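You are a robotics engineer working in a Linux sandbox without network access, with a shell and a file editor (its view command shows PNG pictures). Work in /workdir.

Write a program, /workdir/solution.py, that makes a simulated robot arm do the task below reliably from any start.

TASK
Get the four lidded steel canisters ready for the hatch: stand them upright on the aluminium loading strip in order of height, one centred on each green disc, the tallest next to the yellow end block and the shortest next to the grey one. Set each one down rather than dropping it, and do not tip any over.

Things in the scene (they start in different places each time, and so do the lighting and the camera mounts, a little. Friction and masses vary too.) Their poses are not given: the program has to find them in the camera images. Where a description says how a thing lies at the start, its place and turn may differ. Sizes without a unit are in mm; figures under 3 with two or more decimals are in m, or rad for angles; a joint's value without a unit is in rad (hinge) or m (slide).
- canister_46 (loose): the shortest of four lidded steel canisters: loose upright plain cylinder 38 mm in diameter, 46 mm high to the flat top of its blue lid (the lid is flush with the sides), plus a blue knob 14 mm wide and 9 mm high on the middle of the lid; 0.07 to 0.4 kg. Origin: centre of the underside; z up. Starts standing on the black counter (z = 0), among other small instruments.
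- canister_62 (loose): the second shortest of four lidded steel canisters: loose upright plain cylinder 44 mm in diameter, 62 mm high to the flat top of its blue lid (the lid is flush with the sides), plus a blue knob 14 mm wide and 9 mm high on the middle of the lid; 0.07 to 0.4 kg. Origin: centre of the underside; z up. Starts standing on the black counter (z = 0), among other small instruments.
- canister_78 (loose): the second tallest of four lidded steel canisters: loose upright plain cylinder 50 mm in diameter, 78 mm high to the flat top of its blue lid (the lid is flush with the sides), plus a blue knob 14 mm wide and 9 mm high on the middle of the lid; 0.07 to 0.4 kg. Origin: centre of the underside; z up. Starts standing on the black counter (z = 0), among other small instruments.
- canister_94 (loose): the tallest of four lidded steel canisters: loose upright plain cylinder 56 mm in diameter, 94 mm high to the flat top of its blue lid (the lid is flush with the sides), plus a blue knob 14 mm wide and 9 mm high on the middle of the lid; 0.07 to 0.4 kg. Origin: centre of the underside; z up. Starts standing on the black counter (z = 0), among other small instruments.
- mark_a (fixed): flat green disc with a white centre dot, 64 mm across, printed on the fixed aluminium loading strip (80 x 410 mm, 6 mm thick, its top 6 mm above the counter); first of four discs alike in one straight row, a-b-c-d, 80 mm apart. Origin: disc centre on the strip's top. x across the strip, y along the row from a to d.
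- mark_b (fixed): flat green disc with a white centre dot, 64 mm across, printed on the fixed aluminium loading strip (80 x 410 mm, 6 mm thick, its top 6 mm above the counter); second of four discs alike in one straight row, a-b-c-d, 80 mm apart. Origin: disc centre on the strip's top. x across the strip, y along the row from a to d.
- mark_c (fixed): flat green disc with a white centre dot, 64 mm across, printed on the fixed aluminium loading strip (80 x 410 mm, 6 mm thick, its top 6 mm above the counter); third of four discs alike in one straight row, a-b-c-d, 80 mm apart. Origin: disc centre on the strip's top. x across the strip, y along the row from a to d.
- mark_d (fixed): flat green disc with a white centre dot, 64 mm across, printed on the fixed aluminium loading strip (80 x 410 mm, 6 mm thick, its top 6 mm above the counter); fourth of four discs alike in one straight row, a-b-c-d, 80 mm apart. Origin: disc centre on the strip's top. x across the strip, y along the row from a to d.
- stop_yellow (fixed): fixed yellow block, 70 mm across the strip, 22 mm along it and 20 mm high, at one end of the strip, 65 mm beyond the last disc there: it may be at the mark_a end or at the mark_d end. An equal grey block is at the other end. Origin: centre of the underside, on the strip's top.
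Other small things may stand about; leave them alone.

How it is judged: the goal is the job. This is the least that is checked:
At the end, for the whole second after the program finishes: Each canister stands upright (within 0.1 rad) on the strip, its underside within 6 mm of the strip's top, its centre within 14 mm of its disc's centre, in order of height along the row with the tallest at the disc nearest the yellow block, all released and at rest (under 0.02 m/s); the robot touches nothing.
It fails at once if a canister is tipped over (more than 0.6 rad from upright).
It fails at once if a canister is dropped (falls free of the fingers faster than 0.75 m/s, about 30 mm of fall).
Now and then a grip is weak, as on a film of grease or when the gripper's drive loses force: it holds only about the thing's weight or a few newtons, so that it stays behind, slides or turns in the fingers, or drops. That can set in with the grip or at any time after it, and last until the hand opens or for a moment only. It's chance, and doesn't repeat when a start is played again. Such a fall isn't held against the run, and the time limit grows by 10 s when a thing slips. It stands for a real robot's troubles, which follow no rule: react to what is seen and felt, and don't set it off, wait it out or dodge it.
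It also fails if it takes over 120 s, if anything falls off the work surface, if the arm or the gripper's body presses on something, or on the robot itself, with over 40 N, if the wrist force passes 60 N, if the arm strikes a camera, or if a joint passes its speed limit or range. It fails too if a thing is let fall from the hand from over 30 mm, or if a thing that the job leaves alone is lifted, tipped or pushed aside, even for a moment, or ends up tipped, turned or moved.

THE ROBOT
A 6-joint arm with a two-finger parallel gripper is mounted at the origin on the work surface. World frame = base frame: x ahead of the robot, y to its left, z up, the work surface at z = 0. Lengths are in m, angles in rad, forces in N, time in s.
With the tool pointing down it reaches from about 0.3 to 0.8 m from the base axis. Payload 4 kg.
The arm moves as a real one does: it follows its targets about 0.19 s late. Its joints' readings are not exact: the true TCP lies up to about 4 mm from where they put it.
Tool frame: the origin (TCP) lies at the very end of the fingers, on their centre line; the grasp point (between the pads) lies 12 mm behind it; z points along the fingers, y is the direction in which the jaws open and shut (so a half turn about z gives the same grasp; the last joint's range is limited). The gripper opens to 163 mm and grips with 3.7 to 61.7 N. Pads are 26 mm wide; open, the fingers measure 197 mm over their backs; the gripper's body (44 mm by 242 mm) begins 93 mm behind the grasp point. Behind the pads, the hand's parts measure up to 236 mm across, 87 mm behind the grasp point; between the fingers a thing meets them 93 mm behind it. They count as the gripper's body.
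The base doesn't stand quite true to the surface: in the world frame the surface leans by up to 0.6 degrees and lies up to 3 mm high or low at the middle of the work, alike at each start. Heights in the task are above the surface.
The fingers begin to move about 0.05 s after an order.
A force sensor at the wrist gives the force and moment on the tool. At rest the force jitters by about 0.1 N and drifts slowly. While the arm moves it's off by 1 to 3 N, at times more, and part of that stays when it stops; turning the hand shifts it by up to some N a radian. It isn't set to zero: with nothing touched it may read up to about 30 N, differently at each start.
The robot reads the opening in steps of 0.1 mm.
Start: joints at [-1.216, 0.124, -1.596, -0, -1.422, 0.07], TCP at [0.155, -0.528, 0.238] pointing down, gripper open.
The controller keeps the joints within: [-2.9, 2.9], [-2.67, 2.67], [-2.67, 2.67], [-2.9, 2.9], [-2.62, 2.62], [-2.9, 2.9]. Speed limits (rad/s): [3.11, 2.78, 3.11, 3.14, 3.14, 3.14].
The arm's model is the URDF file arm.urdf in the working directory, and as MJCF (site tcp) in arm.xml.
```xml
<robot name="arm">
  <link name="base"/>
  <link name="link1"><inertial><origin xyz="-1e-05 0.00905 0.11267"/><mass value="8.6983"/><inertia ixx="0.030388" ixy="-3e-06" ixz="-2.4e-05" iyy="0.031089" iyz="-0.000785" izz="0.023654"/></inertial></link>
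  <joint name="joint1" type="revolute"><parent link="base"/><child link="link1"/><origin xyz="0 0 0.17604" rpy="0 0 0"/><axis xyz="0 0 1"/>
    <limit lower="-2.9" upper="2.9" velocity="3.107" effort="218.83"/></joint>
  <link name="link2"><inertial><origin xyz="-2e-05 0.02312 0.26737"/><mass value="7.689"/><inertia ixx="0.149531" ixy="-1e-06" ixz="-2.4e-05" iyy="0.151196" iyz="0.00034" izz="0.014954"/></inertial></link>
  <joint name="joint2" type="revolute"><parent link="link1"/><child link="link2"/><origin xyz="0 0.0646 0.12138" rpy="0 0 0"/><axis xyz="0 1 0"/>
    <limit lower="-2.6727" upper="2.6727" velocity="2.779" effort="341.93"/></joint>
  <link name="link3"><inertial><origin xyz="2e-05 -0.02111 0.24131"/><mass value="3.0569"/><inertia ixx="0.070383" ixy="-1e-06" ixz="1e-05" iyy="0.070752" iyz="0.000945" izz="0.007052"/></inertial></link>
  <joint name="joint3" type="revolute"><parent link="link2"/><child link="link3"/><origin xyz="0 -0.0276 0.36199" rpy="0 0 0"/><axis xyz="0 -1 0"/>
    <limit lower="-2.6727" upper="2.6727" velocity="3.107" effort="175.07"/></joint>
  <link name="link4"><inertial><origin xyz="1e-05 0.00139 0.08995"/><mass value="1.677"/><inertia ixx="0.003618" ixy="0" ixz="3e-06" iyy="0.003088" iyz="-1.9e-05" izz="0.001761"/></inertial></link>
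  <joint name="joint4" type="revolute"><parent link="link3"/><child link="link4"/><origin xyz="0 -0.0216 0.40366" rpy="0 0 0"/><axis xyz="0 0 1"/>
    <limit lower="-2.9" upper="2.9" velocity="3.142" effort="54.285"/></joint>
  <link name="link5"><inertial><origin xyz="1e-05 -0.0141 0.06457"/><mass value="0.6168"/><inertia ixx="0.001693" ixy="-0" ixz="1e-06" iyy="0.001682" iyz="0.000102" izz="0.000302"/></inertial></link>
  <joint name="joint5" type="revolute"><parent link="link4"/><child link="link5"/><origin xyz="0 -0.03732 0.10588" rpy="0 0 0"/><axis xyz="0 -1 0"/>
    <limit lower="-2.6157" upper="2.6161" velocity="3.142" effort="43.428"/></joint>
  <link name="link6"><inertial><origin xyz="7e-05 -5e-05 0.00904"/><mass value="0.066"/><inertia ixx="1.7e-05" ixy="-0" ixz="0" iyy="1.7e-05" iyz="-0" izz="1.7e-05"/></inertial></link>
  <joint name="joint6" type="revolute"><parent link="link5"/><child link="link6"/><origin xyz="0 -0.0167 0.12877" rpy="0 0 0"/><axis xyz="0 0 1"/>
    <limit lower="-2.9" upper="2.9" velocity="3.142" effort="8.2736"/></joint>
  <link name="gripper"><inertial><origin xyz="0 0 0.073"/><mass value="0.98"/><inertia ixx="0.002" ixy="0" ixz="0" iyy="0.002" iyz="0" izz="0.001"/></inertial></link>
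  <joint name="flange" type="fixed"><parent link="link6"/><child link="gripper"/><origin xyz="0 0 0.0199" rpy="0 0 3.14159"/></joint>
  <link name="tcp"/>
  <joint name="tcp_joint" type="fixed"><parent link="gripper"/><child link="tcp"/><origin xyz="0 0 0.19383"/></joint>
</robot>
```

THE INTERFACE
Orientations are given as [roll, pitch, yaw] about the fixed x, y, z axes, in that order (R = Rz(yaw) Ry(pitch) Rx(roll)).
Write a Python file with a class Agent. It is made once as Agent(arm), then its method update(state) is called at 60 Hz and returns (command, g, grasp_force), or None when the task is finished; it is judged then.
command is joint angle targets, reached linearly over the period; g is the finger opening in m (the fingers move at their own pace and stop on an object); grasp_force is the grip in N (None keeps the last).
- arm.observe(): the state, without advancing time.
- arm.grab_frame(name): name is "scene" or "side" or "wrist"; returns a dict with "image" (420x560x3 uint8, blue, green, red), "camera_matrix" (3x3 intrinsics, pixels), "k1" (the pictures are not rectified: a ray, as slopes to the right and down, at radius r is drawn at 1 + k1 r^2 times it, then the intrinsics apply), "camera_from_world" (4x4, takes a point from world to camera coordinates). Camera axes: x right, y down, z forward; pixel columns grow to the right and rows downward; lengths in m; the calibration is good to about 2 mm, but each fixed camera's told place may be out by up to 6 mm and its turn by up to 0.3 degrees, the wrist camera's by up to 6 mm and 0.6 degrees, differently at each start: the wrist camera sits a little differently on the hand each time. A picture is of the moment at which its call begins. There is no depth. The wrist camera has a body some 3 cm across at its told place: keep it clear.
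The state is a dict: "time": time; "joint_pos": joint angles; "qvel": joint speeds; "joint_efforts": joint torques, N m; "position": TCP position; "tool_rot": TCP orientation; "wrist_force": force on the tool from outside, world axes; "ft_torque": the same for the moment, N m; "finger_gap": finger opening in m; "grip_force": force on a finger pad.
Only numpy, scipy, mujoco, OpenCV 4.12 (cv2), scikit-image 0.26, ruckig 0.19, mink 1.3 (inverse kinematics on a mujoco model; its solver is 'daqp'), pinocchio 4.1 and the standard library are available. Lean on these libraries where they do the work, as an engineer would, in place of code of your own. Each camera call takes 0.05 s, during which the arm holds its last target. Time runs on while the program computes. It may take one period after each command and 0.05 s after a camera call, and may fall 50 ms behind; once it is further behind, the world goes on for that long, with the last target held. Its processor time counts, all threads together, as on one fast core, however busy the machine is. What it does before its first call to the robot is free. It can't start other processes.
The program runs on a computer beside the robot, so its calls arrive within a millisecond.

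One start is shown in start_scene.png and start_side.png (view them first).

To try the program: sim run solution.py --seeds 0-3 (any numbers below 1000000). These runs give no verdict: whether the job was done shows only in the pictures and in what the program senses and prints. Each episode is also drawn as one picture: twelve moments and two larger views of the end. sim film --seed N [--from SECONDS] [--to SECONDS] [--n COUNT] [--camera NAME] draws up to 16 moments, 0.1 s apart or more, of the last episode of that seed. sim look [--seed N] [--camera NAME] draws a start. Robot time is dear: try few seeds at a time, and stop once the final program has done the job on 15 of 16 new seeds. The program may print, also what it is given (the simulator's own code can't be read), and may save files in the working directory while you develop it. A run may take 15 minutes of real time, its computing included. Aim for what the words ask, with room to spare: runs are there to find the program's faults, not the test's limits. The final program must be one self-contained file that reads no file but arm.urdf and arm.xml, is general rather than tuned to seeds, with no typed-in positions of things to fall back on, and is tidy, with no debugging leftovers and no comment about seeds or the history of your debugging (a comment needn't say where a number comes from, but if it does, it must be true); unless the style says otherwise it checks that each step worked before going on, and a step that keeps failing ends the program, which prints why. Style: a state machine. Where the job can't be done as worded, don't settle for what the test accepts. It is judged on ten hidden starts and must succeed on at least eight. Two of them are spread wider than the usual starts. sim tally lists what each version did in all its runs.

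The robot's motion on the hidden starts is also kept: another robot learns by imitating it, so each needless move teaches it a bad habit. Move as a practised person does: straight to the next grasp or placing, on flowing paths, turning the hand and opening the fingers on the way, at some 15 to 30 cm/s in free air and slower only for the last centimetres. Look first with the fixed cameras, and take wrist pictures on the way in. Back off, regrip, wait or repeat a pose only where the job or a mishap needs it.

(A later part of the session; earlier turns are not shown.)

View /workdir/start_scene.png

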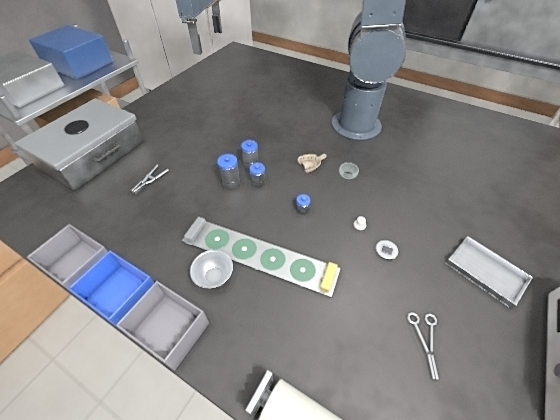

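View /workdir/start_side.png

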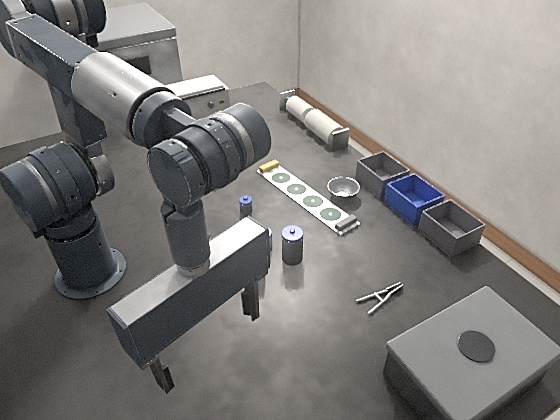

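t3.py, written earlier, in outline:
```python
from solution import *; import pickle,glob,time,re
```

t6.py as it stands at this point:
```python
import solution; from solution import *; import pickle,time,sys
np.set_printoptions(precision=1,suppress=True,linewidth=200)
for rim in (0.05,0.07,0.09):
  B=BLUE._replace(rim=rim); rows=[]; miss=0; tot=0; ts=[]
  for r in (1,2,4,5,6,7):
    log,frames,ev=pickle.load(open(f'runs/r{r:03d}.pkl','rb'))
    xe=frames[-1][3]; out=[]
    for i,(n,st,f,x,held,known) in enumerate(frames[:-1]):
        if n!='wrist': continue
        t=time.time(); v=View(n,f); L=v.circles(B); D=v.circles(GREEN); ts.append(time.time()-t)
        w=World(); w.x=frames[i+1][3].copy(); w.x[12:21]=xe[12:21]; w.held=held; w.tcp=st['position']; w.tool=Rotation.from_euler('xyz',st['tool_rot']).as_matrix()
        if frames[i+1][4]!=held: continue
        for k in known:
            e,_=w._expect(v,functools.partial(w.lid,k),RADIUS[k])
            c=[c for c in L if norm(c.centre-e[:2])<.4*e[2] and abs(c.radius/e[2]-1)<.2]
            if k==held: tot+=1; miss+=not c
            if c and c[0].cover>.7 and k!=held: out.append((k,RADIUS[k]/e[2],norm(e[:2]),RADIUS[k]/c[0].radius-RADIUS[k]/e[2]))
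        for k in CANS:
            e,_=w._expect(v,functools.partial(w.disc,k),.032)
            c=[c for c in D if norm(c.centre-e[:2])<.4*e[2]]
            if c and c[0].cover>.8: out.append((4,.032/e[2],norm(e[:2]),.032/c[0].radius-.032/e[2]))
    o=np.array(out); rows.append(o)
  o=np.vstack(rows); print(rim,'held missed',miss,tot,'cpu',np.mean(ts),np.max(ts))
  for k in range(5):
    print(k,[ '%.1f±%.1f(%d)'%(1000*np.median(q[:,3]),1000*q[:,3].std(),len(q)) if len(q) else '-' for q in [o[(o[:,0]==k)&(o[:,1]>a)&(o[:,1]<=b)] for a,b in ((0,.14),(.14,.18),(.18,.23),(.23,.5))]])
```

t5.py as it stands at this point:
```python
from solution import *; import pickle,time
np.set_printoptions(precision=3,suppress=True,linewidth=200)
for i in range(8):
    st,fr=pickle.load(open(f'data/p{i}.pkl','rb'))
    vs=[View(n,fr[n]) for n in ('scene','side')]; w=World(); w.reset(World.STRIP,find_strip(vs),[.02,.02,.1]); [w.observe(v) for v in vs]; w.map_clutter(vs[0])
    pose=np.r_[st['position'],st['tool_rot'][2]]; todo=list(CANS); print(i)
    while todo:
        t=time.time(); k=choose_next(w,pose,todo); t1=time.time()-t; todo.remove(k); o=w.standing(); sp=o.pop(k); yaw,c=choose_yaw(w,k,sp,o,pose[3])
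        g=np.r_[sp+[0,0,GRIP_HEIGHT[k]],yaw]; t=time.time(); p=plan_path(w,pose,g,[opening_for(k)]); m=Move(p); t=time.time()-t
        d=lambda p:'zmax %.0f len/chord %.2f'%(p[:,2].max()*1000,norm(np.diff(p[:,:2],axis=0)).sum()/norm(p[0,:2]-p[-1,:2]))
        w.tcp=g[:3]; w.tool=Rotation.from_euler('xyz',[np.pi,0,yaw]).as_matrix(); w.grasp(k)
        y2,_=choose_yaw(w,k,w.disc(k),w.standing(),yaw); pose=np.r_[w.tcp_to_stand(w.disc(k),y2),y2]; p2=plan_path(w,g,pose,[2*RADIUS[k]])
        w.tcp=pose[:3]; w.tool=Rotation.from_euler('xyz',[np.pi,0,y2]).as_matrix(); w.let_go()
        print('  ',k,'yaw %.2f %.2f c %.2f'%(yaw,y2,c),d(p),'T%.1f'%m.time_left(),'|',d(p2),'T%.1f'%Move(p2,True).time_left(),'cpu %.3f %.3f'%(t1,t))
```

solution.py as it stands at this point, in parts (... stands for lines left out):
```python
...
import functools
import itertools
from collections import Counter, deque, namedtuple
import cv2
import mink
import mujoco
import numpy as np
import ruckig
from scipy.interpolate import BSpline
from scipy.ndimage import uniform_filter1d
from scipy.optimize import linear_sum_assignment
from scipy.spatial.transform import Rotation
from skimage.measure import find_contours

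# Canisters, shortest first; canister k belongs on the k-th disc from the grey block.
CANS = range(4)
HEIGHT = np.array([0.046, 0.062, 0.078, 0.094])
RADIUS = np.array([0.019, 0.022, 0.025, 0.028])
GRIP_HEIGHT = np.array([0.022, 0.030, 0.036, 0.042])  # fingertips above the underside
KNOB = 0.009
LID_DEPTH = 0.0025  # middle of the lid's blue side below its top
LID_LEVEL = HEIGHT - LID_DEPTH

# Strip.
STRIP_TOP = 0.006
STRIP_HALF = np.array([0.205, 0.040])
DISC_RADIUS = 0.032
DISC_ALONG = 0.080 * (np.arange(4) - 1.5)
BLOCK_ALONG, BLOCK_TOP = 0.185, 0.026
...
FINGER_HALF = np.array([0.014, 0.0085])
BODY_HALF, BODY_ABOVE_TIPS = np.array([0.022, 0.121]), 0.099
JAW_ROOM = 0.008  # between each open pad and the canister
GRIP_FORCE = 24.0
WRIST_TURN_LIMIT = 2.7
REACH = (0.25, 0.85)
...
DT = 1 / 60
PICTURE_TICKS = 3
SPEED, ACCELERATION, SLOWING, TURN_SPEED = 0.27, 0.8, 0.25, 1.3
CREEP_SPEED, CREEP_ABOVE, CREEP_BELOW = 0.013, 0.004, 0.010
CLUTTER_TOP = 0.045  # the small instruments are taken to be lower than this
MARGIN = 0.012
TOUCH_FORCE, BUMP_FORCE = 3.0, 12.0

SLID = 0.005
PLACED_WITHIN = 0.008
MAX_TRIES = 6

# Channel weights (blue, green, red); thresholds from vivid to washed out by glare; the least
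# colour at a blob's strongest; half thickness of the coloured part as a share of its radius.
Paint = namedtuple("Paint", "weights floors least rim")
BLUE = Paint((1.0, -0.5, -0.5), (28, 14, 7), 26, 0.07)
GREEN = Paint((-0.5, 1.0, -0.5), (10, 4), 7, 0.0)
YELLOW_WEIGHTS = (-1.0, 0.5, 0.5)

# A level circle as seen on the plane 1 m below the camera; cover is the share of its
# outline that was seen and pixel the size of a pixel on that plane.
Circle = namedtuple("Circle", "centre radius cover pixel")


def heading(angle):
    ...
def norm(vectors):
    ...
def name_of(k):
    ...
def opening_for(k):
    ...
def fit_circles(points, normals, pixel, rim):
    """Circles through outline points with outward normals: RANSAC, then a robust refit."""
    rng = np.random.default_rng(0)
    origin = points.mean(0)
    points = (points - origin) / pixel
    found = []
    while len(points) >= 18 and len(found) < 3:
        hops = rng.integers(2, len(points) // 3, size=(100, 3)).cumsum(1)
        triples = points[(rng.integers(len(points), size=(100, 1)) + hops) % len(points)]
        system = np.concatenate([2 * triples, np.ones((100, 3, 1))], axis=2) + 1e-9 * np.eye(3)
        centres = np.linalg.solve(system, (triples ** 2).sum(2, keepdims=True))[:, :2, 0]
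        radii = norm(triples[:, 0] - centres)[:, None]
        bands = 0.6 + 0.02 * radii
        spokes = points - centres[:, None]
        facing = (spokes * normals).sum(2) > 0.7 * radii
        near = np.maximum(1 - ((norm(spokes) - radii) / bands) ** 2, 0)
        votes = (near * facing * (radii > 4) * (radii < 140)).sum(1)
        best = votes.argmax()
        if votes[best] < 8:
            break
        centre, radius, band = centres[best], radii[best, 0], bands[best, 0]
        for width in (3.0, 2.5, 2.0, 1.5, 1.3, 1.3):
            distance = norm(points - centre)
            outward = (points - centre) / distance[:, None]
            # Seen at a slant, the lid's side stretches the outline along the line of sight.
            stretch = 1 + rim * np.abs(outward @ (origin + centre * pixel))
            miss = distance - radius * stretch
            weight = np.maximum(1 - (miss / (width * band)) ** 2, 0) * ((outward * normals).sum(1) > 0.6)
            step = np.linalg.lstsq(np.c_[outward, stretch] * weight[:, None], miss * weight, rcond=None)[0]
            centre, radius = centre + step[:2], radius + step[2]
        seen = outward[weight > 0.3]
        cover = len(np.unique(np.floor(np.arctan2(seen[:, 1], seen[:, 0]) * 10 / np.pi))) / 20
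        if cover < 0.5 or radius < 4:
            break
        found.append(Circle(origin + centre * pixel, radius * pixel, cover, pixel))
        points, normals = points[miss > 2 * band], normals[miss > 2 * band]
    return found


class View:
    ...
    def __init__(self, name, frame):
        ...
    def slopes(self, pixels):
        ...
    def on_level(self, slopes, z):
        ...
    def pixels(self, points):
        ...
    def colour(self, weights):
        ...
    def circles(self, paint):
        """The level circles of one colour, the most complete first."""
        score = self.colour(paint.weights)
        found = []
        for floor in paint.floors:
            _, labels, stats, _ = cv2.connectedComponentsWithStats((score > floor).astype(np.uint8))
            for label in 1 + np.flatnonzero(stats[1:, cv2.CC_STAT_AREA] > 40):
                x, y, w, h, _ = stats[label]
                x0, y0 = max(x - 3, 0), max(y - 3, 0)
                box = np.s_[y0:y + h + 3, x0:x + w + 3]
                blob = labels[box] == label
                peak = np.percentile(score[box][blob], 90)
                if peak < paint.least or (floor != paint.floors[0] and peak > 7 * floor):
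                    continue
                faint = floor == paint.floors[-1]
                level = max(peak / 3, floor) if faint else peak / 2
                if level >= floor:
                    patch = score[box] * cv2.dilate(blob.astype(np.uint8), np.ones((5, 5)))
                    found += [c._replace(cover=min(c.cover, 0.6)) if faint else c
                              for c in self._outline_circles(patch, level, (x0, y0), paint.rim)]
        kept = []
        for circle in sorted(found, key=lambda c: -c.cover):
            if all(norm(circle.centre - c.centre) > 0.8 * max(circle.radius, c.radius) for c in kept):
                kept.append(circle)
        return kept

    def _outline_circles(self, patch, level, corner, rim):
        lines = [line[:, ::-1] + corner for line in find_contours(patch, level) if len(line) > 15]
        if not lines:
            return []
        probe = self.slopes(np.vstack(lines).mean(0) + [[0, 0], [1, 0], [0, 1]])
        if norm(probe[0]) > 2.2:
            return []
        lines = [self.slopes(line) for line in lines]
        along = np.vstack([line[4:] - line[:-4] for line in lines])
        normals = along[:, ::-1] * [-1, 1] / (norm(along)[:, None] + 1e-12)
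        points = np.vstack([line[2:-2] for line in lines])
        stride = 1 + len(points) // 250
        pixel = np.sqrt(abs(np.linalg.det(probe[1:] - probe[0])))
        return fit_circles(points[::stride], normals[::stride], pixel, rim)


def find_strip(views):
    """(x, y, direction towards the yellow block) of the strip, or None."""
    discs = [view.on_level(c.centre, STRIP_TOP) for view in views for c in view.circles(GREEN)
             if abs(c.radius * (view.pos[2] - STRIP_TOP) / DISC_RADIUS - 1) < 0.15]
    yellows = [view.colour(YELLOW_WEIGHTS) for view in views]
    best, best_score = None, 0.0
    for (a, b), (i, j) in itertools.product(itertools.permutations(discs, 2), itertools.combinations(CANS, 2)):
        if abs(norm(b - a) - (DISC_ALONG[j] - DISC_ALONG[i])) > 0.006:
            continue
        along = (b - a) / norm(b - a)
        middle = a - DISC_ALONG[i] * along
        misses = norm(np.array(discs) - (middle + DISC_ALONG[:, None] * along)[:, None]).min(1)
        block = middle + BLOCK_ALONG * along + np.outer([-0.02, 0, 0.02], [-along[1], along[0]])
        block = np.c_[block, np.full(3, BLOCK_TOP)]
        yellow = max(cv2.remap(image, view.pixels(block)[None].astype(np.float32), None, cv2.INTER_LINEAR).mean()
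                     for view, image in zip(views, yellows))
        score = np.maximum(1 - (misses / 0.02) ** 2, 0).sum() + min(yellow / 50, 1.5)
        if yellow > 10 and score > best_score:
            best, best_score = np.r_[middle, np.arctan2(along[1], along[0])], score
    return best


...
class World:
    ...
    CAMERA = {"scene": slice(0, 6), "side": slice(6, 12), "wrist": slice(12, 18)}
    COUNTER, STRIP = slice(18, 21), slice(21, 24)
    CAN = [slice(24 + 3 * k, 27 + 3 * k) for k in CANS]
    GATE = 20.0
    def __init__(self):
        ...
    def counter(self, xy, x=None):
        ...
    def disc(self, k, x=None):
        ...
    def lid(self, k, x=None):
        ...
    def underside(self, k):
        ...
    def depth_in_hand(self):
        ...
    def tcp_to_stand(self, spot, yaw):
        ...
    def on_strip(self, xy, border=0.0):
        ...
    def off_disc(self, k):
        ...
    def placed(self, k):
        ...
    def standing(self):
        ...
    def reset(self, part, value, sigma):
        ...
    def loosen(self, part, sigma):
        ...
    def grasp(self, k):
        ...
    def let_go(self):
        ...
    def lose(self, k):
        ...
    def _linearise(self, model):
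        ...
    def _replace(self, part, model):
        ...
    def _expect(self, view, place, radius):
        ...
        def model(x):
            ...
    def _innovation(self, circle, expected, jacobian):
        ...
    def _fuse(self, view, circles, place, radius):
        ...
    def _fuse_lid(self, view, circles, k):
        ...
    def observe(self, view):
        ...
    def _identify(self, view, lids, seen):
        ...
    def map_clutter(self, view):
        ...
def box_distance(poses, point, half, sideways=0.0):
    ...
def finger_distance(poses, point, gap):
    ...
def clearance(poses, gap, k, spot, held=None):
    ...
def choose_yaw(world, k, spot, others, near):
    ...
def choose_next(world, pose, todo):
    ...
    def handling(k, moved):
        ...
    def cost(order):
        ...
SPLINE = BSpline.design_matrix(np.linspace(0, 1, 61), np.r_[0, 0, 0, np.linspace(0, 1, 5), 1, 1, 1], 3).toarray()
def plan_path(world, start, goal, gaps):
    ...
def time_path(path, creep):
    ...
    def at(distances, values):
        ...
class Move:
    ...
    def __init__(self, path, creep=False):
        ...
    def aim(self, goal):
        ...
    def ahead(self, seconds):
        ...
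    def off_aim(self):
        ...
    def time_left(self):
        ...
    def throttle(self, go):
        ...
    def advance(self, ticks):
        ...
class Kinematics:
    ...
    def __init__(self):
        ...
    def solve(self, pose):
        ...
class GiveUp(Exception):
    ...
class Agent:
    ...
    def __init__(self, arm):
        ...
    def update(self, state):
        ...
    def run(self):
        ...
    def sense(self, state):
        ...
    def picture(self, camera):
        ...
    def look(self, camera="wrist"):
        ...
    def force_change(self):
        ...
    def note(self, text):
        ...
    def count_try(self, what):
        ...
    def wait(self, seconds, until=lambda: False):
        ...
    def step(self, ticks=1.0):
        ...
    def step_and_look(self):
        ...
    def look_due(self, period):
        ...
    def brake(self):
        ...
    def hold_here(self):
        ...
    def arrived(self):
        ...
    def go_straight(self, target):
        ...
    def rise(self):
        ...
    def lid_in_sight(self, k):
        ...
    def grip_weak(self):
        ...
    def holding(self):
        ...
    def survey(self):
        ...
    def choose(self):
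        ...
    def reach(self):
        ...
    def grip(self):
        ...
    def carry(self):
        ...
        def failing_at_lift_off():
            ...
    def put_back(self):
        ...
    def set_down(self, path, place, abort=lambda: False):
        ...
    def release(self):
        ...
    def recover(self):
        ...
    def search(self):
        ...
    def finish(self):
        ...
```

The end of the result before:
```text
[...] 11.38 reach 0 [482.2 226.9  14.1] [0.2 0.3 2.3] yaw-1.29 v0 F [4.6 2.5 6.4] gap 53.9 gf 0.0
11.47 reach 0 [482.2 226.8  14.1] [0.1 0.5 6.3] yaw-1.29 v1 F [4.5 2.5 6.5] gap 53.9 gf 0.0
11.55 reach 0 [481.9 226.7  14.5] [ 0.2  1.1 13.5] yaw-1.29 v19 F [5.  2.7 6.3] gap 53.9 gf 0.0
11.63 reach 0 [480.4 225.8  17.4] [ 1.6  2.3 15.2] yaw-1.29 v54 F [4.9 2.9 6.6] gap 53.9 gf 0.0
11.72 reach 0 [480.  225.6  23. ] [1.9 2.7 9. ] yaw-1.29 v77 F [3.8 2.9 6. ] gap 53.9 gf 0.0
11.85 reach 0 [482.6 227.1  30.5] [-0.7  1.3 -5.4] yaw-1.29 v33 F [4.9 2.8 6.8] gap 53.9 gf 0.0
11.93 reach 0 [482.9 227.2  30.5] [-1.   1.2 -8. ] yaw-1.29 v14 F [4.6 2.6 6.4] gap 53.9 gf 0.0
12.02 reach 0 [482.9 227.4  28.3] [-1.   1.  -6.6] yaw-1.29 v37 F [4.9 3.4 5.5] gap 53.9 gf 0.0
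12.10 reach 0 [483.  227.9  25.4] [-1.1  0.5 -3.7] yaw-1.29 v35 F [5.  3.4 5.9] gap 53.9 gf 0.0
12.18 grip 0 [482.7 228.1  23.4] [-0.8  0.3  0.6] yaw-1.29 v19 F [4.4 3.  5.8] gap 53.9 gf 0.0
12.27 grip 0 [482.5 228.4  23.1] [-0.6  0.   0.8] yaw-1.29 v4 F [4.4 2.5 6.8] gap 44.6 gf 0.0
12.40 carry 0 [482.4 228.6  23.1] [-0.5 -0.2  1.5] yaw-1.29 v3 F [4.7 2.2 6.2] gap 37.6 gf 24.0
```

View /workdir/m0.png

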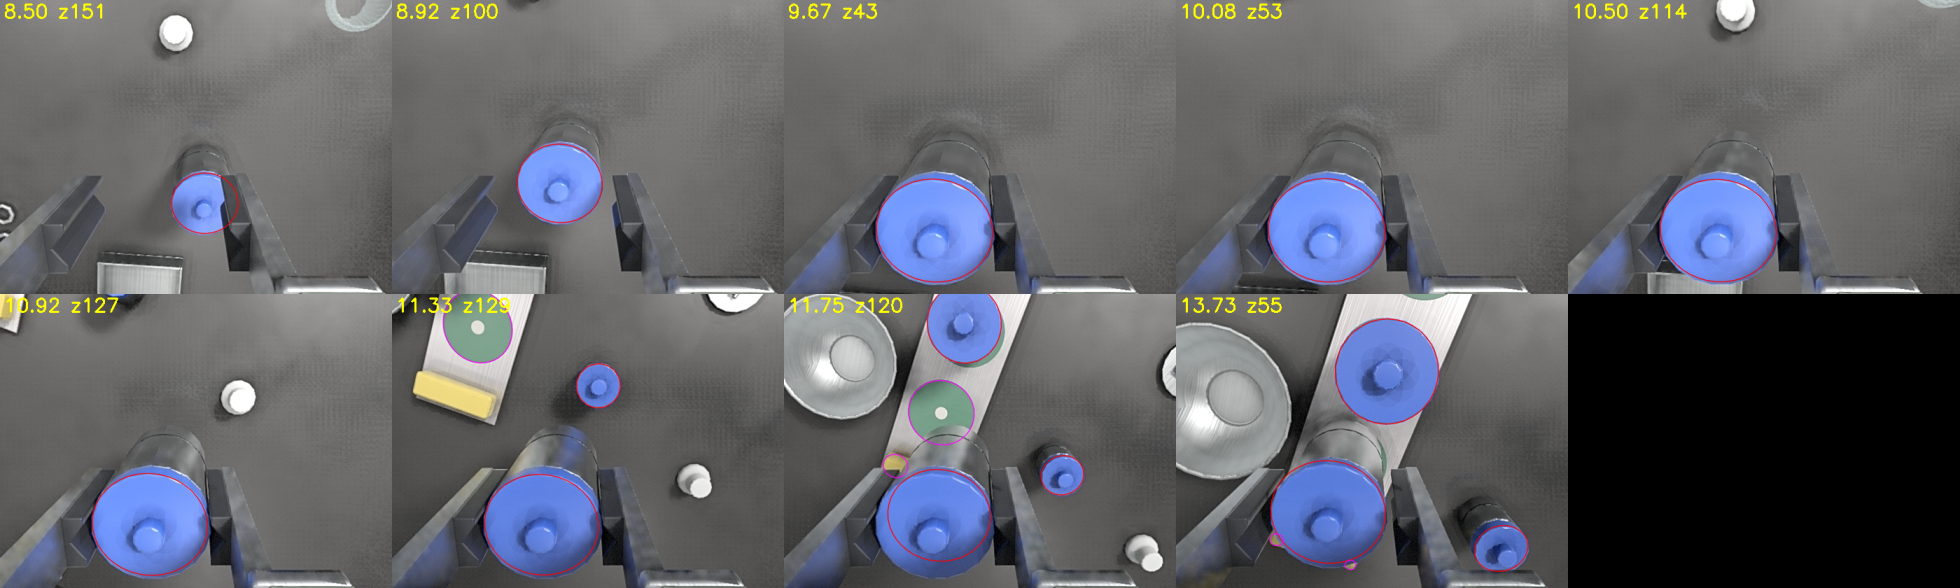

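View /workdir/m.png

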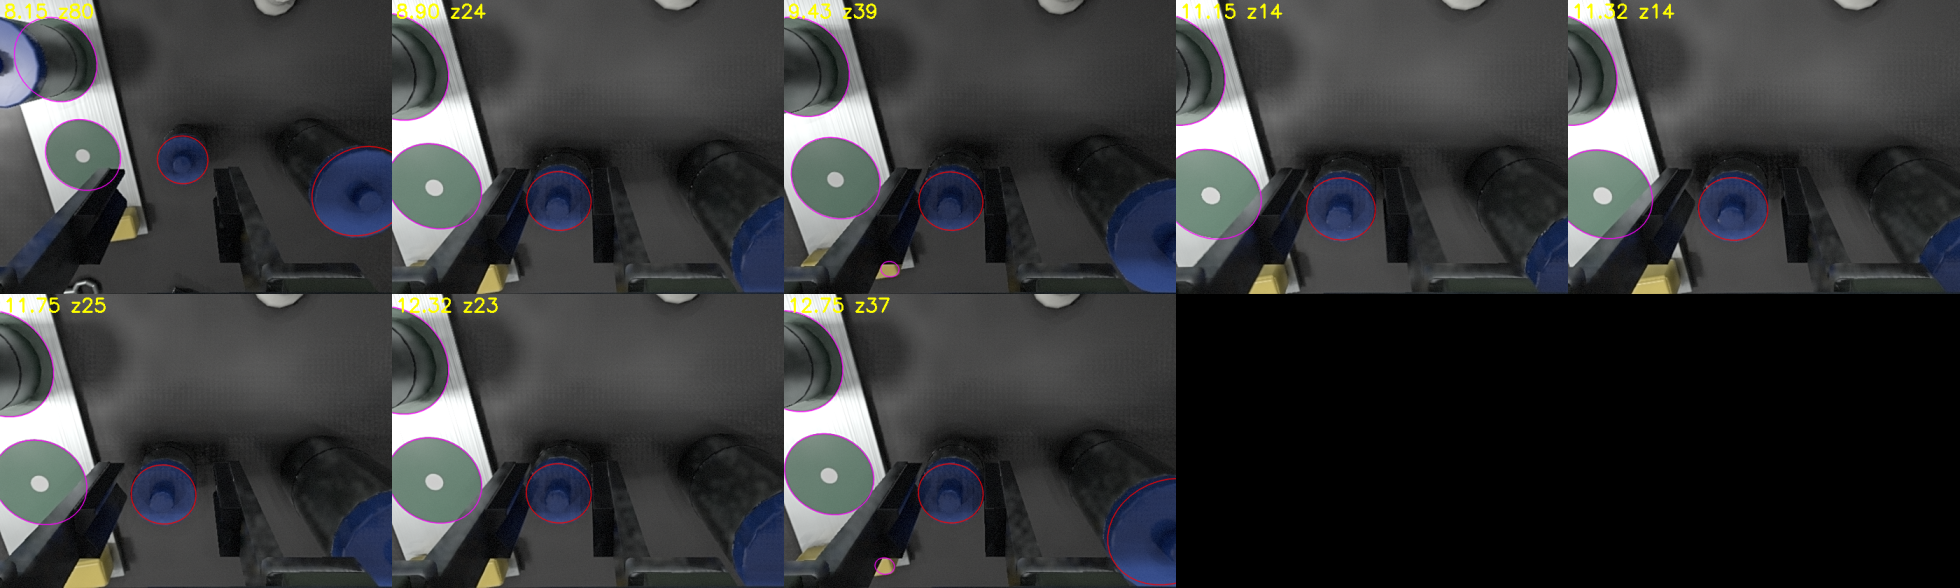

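```bash
cd /workdir; cat > t7.py <<'E'
from t3 import *; import solution
out=[];out2=[]
for r,ts in ((9,(11.33,11.75)),(5,(7.40,)),(13,(8.90,))):
  log,frames,ev=pickle.load(open(f'runs/r{r:03d}.pkl','rb'))
  for n,st,f,x,held,known in frames:
    if min(abs(st['time']-t) for t in ts)<.01:
        v=View(n,f); im=draw(v,2); sc=v.colour(BLUE.weights)
        o=v._outline_circles
        def oc(patch,level,corner,rim):
            c=o(patch,level,corner,rim); print(level,[(round(k.radius/k.pixel,1),k.cover) for k in c])
            for l in find_contours(patch,level): cv2.polylines(im,[np.int32((l[:,::-1]+corner)*2+1)],False,(0,255,255))
            return c
        v._outline_circles=oc; print(st['time']); v.circles(BLUE)
        out.append(im[400:840,210:670]); out2.append(cv2.resize(cv2.cvtColor(np.uint8(np.clip(sc*2,0,255)),8),None,fx=2,fy=2)[400:840,210:670])
cv2.imwrite('m.png',np.vstack([np.hstack(out),np.hstack(out2)]))
E
python t7.py
```

View /workdir/m.png

```text
11.3333
56.120205 [(np.float64(31.3), 1.0)]
58.751434 [(np.float64(77.4), 0.55)]
21.844584 []
17.946985 []
13.804896 []
11.75
54.47846 [(np.float64(53.9), 0.8)]
55.46266 [(np.float64(29.2), 1.0)]
59.708614 [(np.float64(68.9), 0.65)]
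26.026344 []
18.077478 []
9.600911 []
7.4
56.8109 []
30.633995 []
30.211035 []
24.975166 [(np.float64(14.7), 0.55)]
8.9
24.502274 [(np.float64(44.1), 0.75)]
23.113634 []
15.638866 [(np.float64(45.1), 0.75)]
15.391438 []
```

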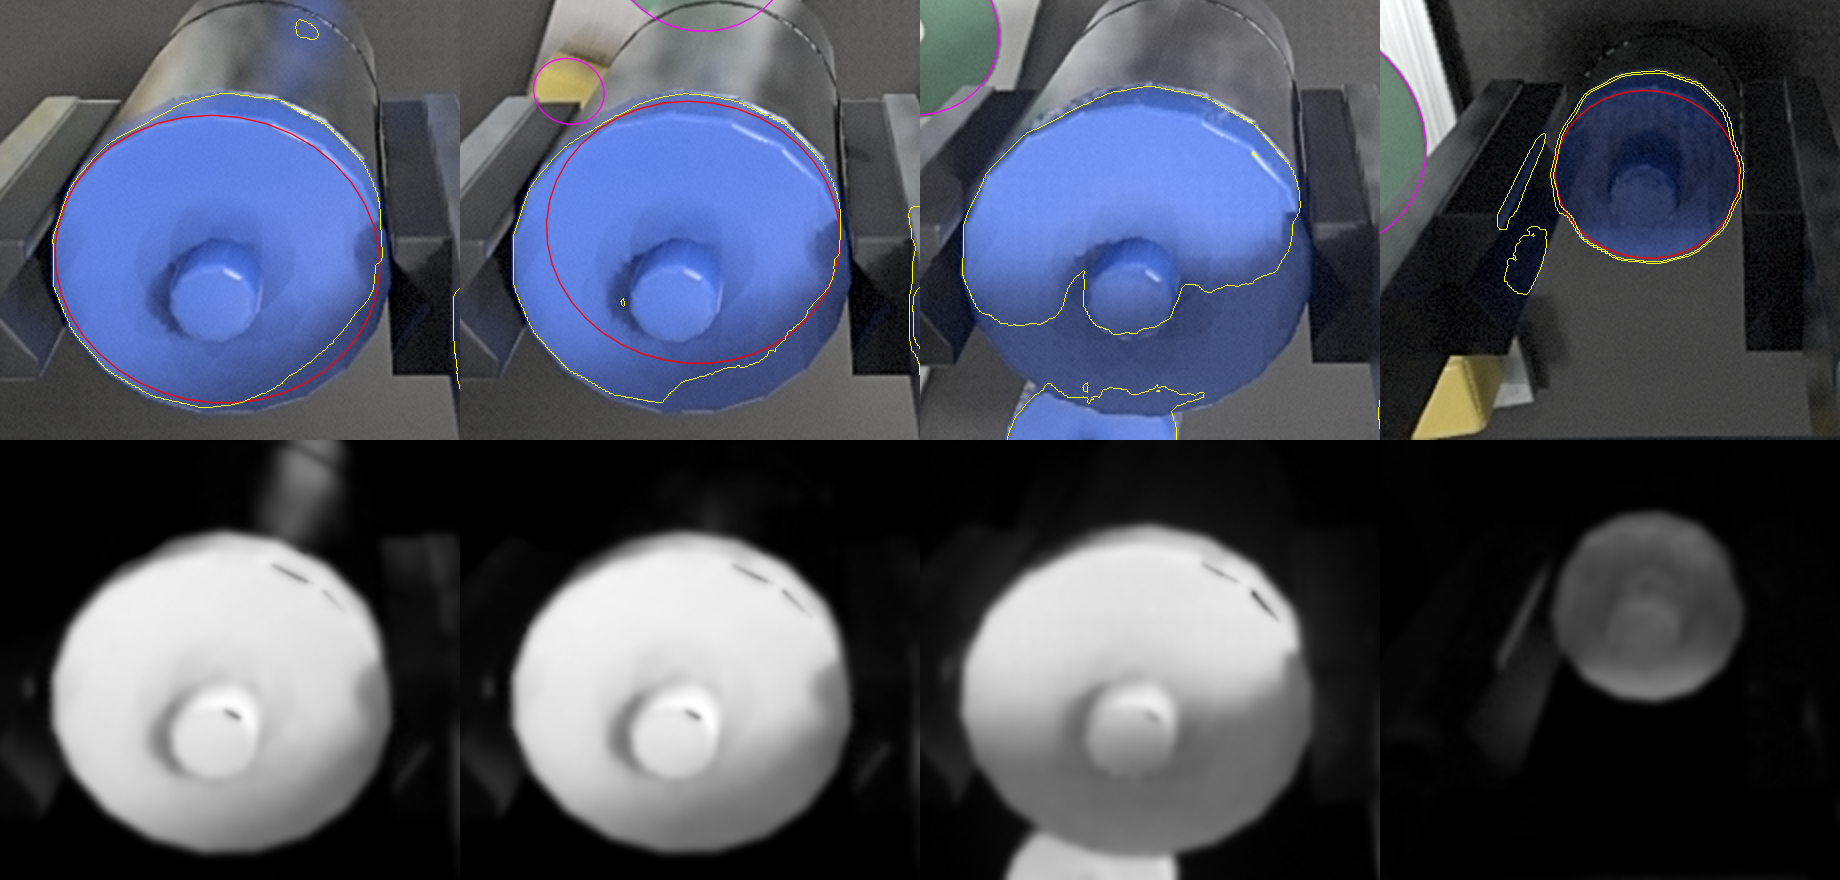

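```bash
cd /workdir; cp solution.py v1.py; python - <<'E'
s=open('solution.py').read()
def rep(a,b):
    global s
    assert s.count(a)==1,(s.count(a),a)
    s=s.replace(a,b)
a=s.index("# Channel weights"); b=s.index("YELLOW_WEIGHTS")
s=s[:a]+'''# Channel weights (blue, green, red); the faintest edge that is traced; the least colour in a
# blob's strongest part; the coloured part's usual half thickness as a share of its radius.
Paint = namedtuple("Paint", "weights floor least rim")
BLUE = Paint((1.0, -0.5, -0.5), 7, 24, 0.15)
GREEN = Paint((-0.5, 1.0, -0.5), 4, 7, 0.0)
'''+s[b:]
a=s.index("        found = []\n        for floor in"); b=s.index("        kept = []")
s=s[:a]+'''        # Edges lie at half the colour next to them, in shadow and in glare alike.
        relative = score / np.maximum(cv2.dilate(score, np.ones((7, 7))), 2 * paint.floor)
        _, labels, stats, _ = cv2.connectedComponentsWithStats((relative > 0.5).astype(np.uint8))
        found = []
        for label in 1 + np.flatnonzero(stats[1:, cv2.CC_STAT_AREA] > 40):
            x, y, w, h, _ = stats[label]
            x0, y0 = max(x - 2, 0), max(y - 2, 0)
            box = np.s_[y0:y + h + 2, x0:x + w + 2]
            blob = labels[box] == label
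            if np.percentile(score[box][blob], 90) > paint.least:
                patch = relative[box] * (blob | (labels[box] == 0))
                found += self._outline_circles(patch, (x0, y0), paint.rim)
'''+s[b:]
rep("def _outline_circles(self, patch, level, corner, rim)","def _outline_circles(self, patch, corner, rim)")
rep("find_contours(patch, level)","find_contours(patch, 0.5)")
a=s.index("        centre, radius, band = centres[best]"); b=s.index("        seen = outward[")
s=s[:a]+'''        centre, radius, band = centres[best], radii[best, 0], bands[best, 0]
        side = 0.0
        for width in (4.0, 3.0, 2.5, 2.0, 1.5, 1.3):
            distance = norm(points - centre)
            outward = (points - centre) / distance[:, None]
            # Seen at a slant, the lid's side stretches the outline along the line of sight.
            slant = np.abs(outward @ (origin + centre * pixel)) * (rim > 0)
            miss = distance - radius - side * slant
            weight = np.maximum(1 - (miss / (width * band)) ** 2, 0) * ((outward * normals).sum(1) > 0.6)
            rows = np.vstack([np.c_[outward, np.ones(len(miss)), slant] * weight[:, None], [0, 0, 0, 0.5]])
            step = np.linalg.lstsq(rows, np.r_[miss * weight, 0.5 * (rim * radius - side)], rcond=None)[0]
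            centre, radius, side = centre + step[:2], radius + step[2], side + step[3]
'''+s[b:]
rep("LID_DEPTH = 0.0025","LID_DEPTH = 0.0035")
open('solution.py','w').write(s)
E
cat > t8.py <<'E'
import importlib,sys,pickle,time,glob,numpy as np,cv2,functools
from scipy.spatial.transform import Rotation
import v1, solution
np.set_printoptions(precision=1,suppress=True,linewidth=200)
norm=v1.norm
for M in (solution,) if len(sys.argv)>1 else (v1,solution):
  rows=[]; held_=[]; ts=[]; bad=[]; fixed=[]
  for fn in sorted(glob.glob('runs/*'))[1:]:
    log,frames,ev=pickle.load(open(fn,'rb')); xe=frames[-1][3]; seg=[]
    for i,(n,st,f,x,held,known) in enumerate(frames[:-1]):
        t=time.time(); v=M.View(n,f); L=v.circles(M.BLUE); D=v.circles(M.GREEN); ts.append(time.time()-t)
        w=M.World(); w.x=frames[i+1][3].copy(); w.x[12:21]=xe[12:21]; w.held=held; w.tcp=st['position']; w.tool=Rotation.from_euler('xyz',st['tool_rot']).as_matrix()
        if frames[i+1][4]!=held or (held is None and seg):
            if len(seg)>3: a=np.array(seg); held_.append(a-np.median(a,0))
            seg=[]
            if frames[i+1][4]!=held: continue
        for k in frames[i+1][5]:
            e,_=w._expect(v,functools.partial(w.lid,k),M.RADIUS[k])
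            c=[c for c in L if norm(c.centre-e[:2])<.5*e[2] and abs(c.radius/e[2]-1)<.3]
            if n!='wrist':
                if n=='scene' and i==0: fixed.append((k,2000*M.RADIUS[k]*(c[0].radius/e[2]-1) if c else np.nan,c[0].cover if c else 0))
                continue
            if k==held:
                if c: seg.append(np.r_[np.r_[c[0].centre,-1]*M.RADIUS[k]/c[0].radius@w.tool*1000,c[0].cover])
                if not c or c[0].cover<.8: bad.append((fn[5:9],round(st['time'],2),c[0].cover if c else 0))
            elif c and c[0].cover>.7: rows.append((k,M.RADIUS[k]/e[2],0,M.RADIUS[k]/c[0].radius-M.RADIUS[k]/e[2]))
        if n=='wrist':
          for k in range(4):
            e,_=w._expect(v,functools.partial(w.disc,k),.032)
            c=[c for c in D if norm(c.centre-e[:2])<.4*e[2]]
            if c and c[0].cover>.8: rows.append((4,.032/e[2],0,.032/c[0].radius-.032/e[2]))
  o=np.array(rows); h=np.vstack(held_); print(M.__name__,'cpu %.3f %.3f'%(np.mean(ts),np.max(ts)),'held n',len(h),'dev pct50/90/99/100',np.percentile(abs(h[:,2]),[50,90,99,100]),'bad',len(bad),bad[:12])
  for k in range(5):
    print(k,[ '%.1f±%.1f(%d)'%(1000*np.median(q[:,3]),1000*q[:,3].std(),len(q)) if len(q) else '-' for q in [o[(o[:,0]==k)&(o[:,1]>a)&(o[:,1]<=b)] for a,b in ((0,.14),(.14,.18),(.18,.23),(.23,.5))]])
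  fixed=np.array(fixed)
  for k in range(4): print('scene',k,fixed[fixed[:,0]==k,1])
E
python t8.py; python t3.py | grep -v '{' | sed -n '1~2p'
```

View /workdir/m.png

```text
v1 cpu 0.019 0.043 held n 208 dev pct50/90/99/100 [ 0.7  3.1  9.2 12.2] bad 66 [('r001', 21.73, 0.75), ('r002', 4.21, 0.55), ('r002', 28.32, 0.75), ('r002', 28.74, 0.75), ('r002', 29.18, 0.7), ('r002', 29.61, 0.7), ('r003', 3.9, 0.75), ('r004', 3.52, 0.7), ('r004', 3.95, 0.75), ('r004', 18.93, 0.75), ('r004', 20.22, 0.65), ('r005', 3.53, 0.65)]
0 ['-', '2.0±1.4(22)', '-0.5±6.7(9)', '1.9±3.5(47)']
1 ['-0.0±0.1(2)', '0.4±1.6(21)', '0.7±2.4(18)', '-0.1±2.4(34)']
2 ['0.6±1.3(14)', '-0.5±0.5(7)', '1.1±2.7(30)', '1.1±2.4(17)']
3 ['-0.5±0.8(14)', '-2.7±0.0(1)', '1.2±2.1(17)', '0.9±1.5(18)']
4 ['-', '-', '-0.4±0.8(19)', '1.5±2.5(100)']
    [[0.8], [-1.8], [-2.0], [-3.5]]
    [[-1.8], [-1.4], [-0.7], [-1.2]]
    [[-1.8], [-0.6], [-3.2], [-1.0]]
    [[-2.2], [-2.8], [-3.9], [-1.2]]
    [[-1.7], [-0.9], [-2.5], [-0.8]]
    [[-1.8], [-3.4], [-1.2], [-0.6]]
    [[-0.4], [-0.6], [-3.0], [-4.4]]
    [[-1.3], [-1.0], [-1.9], [-0.7]]
Traceback (most recent call last):
  File "/workdir/t8.py", line 36, in <module>
    for k in range(4): print('scene',k,fixed[fixed[:,0]==k,1])
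                                             ~~~~~^^^^^
IndexError: too many indices for array: array is 1-dimensional, but 2 were indexed
```

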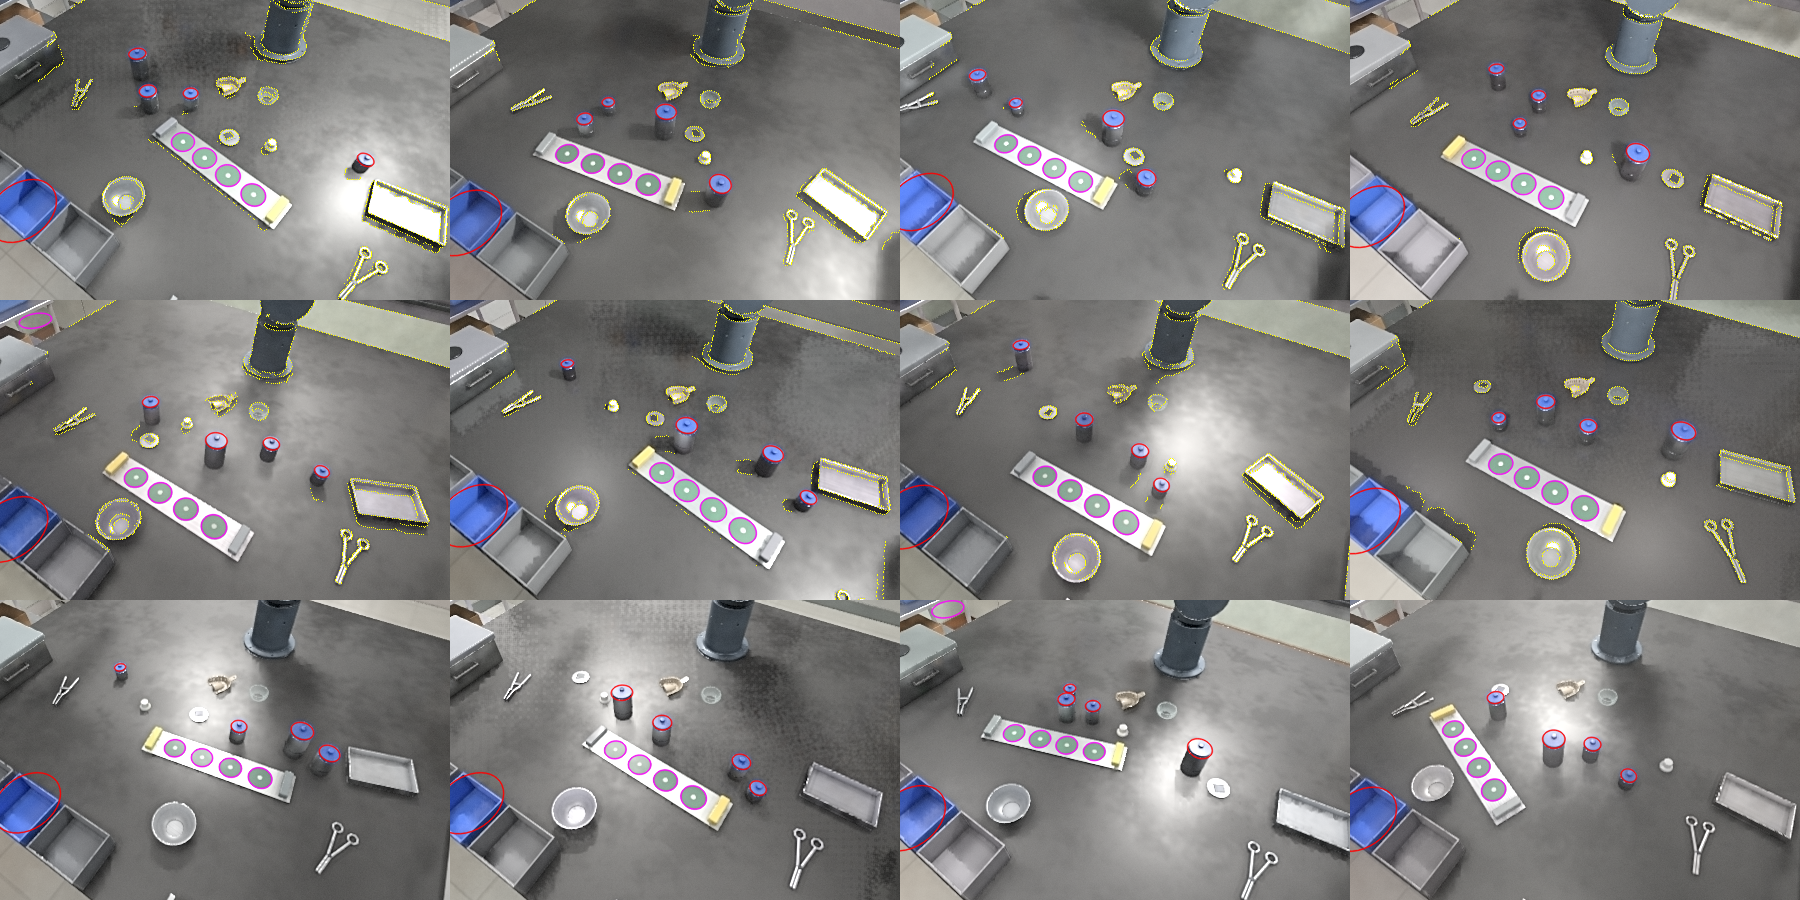

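```bash
cd /workdir; sed -i 's/w.x=frames\[i+1\]\[3\].copy()/j=max(i+1,3); w.x=frames[j][3].copy()/; s/for k in frames\[i+1\]\[5\]/for k in frames[j][5]/' t8.py; python t8.py 1; sed -i 's/7, 24, 0.15/7, 24, 0.1/; s/\[0, 0, 0, 0.5\]/[0, 0, 0, 1]/; s/0.5 \* (rim \* radius - side)/rim * radius - side/' solution.py; python t8.py 1
```

```text
solution cpu 0.014 0.029 held n 179 dev pct50/90/99/100 [ 0.1  0.7 18.8 24.1] bad 26 [('r001', 10.3, 0.75), ('r004', 20.22, 0), ('r005', 12.4, 0), ('r005', 12.82, 0), ('r005', 13.25, 0), ('r005', 24.3, 0.75), ('r008', 9.42, 0), ('r008', 9.83, 0), ('r008', 13.63, 0), ('r008', 14.48, 0.55), ('r008', 14.9, 0.5), ('r008', 18.8, 0.6)]
0 ['-', '1.4±0.9(23)', '3.0±1.5(7)', '5.0±2.9(53)']
1 ['-1.5±0.3(2)', '-0.6±0.9(25)', '0.8±3.0(19)', '0.9±5.0(41)']
2 ['-1.1±1.1(12)', '-0.8±0.9(10)', '0.8±4.5(30)', '1.9±5.1(19)']
3 ['-1.4±1.1(15)', '-0.7±0.0(1)', '-0.4±2.6(22)', '-1.6±5.3(18)']
4 ['-', '-', '-1.7±0.9(21)', '-0.8±325.2(108)']
scene 0 [ 1.3 -2.2 -1.8 -1.8 -1.1 -1.1 -2.2 -1.5 -1.1 -1.1 -1.3 -1.  -1. ]
scene 1 [-1.2 -1.5 -2.1 -2.1 -1.  -1.5 -2.1 -0.7 -2.3 -2.2 -1.  -2.7 -1.7]
scene 2 [-1.4 -1.9 -2.3 -2.3 -1.5 -3.4 -0.8 -0.7 -1.7 -1.4 -4.2 -1.9 -2.6]
scene 3 [-2.6 -1.2  1.8  1.8  2.6 -1.  -1.9 -0.4 -1.2 -1.3 -3.  -3.  -1.1]
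solution cpu 0.014 0.026 held n 179 dev pct50/90/99/100 [ 0.1  0.8 17.8 23.6] bad 26 [('r001', 10.3, 0.75), ('r004', 20.22, 0), ('r005', 12.4, 0), ('r005', 12.82, 0), ('r005', 13.25, 0), ('r005', 24.3, 0.75), ('r008', 9.42, 0), ('r008', 9.83, 0), ('r008', 13.63, 0), ('r008', 14.48, 0.6), ('r008', 14.9, 0), ('r008', 18.8, 0.55)]
0 ['-', '0.8±0.7(23)', '0.8±1.5(7)', '3.3±2.0(51)']
1 ['-1.4±0.2(2)', '-1.1±0.8(25)', '0.0±2.7(19)', '-0.1±3.7(37)']
2 ['-1.5±0.9(12)', '-1.1±0.7(10)', '0.4±4.8(29)', '0.9±4.7(19)']
3 ['-1.8±0.8(15)', '-1.8±0.0(1)', '-0.8±2.1(22)', '-1.4±4.6(18)']
4 ['-', '-', '-1.7±0.9(21)', '-0.8±325.2(108)']
scene 0 [ 1.8 -1.6 -1.  -1.  -0.8 -0.6 -1.3 -1.  -0.7 -0.6 -0.9 -0.5 -0.5]
scene 1 [-0.9 -1.  -1.8 -1.8 -0.7 -1.  -1.6 -0.3 -1.4 -1.8 -0.7 -2.1 -1.1]
scene 2 [-1.1 -1.5 -1.8 -1.8 -1.  -2.9 -0.4 -0.4 -1.2 -1.1 -3.7 -1.4 -2. ]
scene 3 [-2.3 -0.7  2.4  2.3  2.7 -0.7 -1.4 -0.  -1.  -1.1 -2.7 -2.6 -0.7]
```

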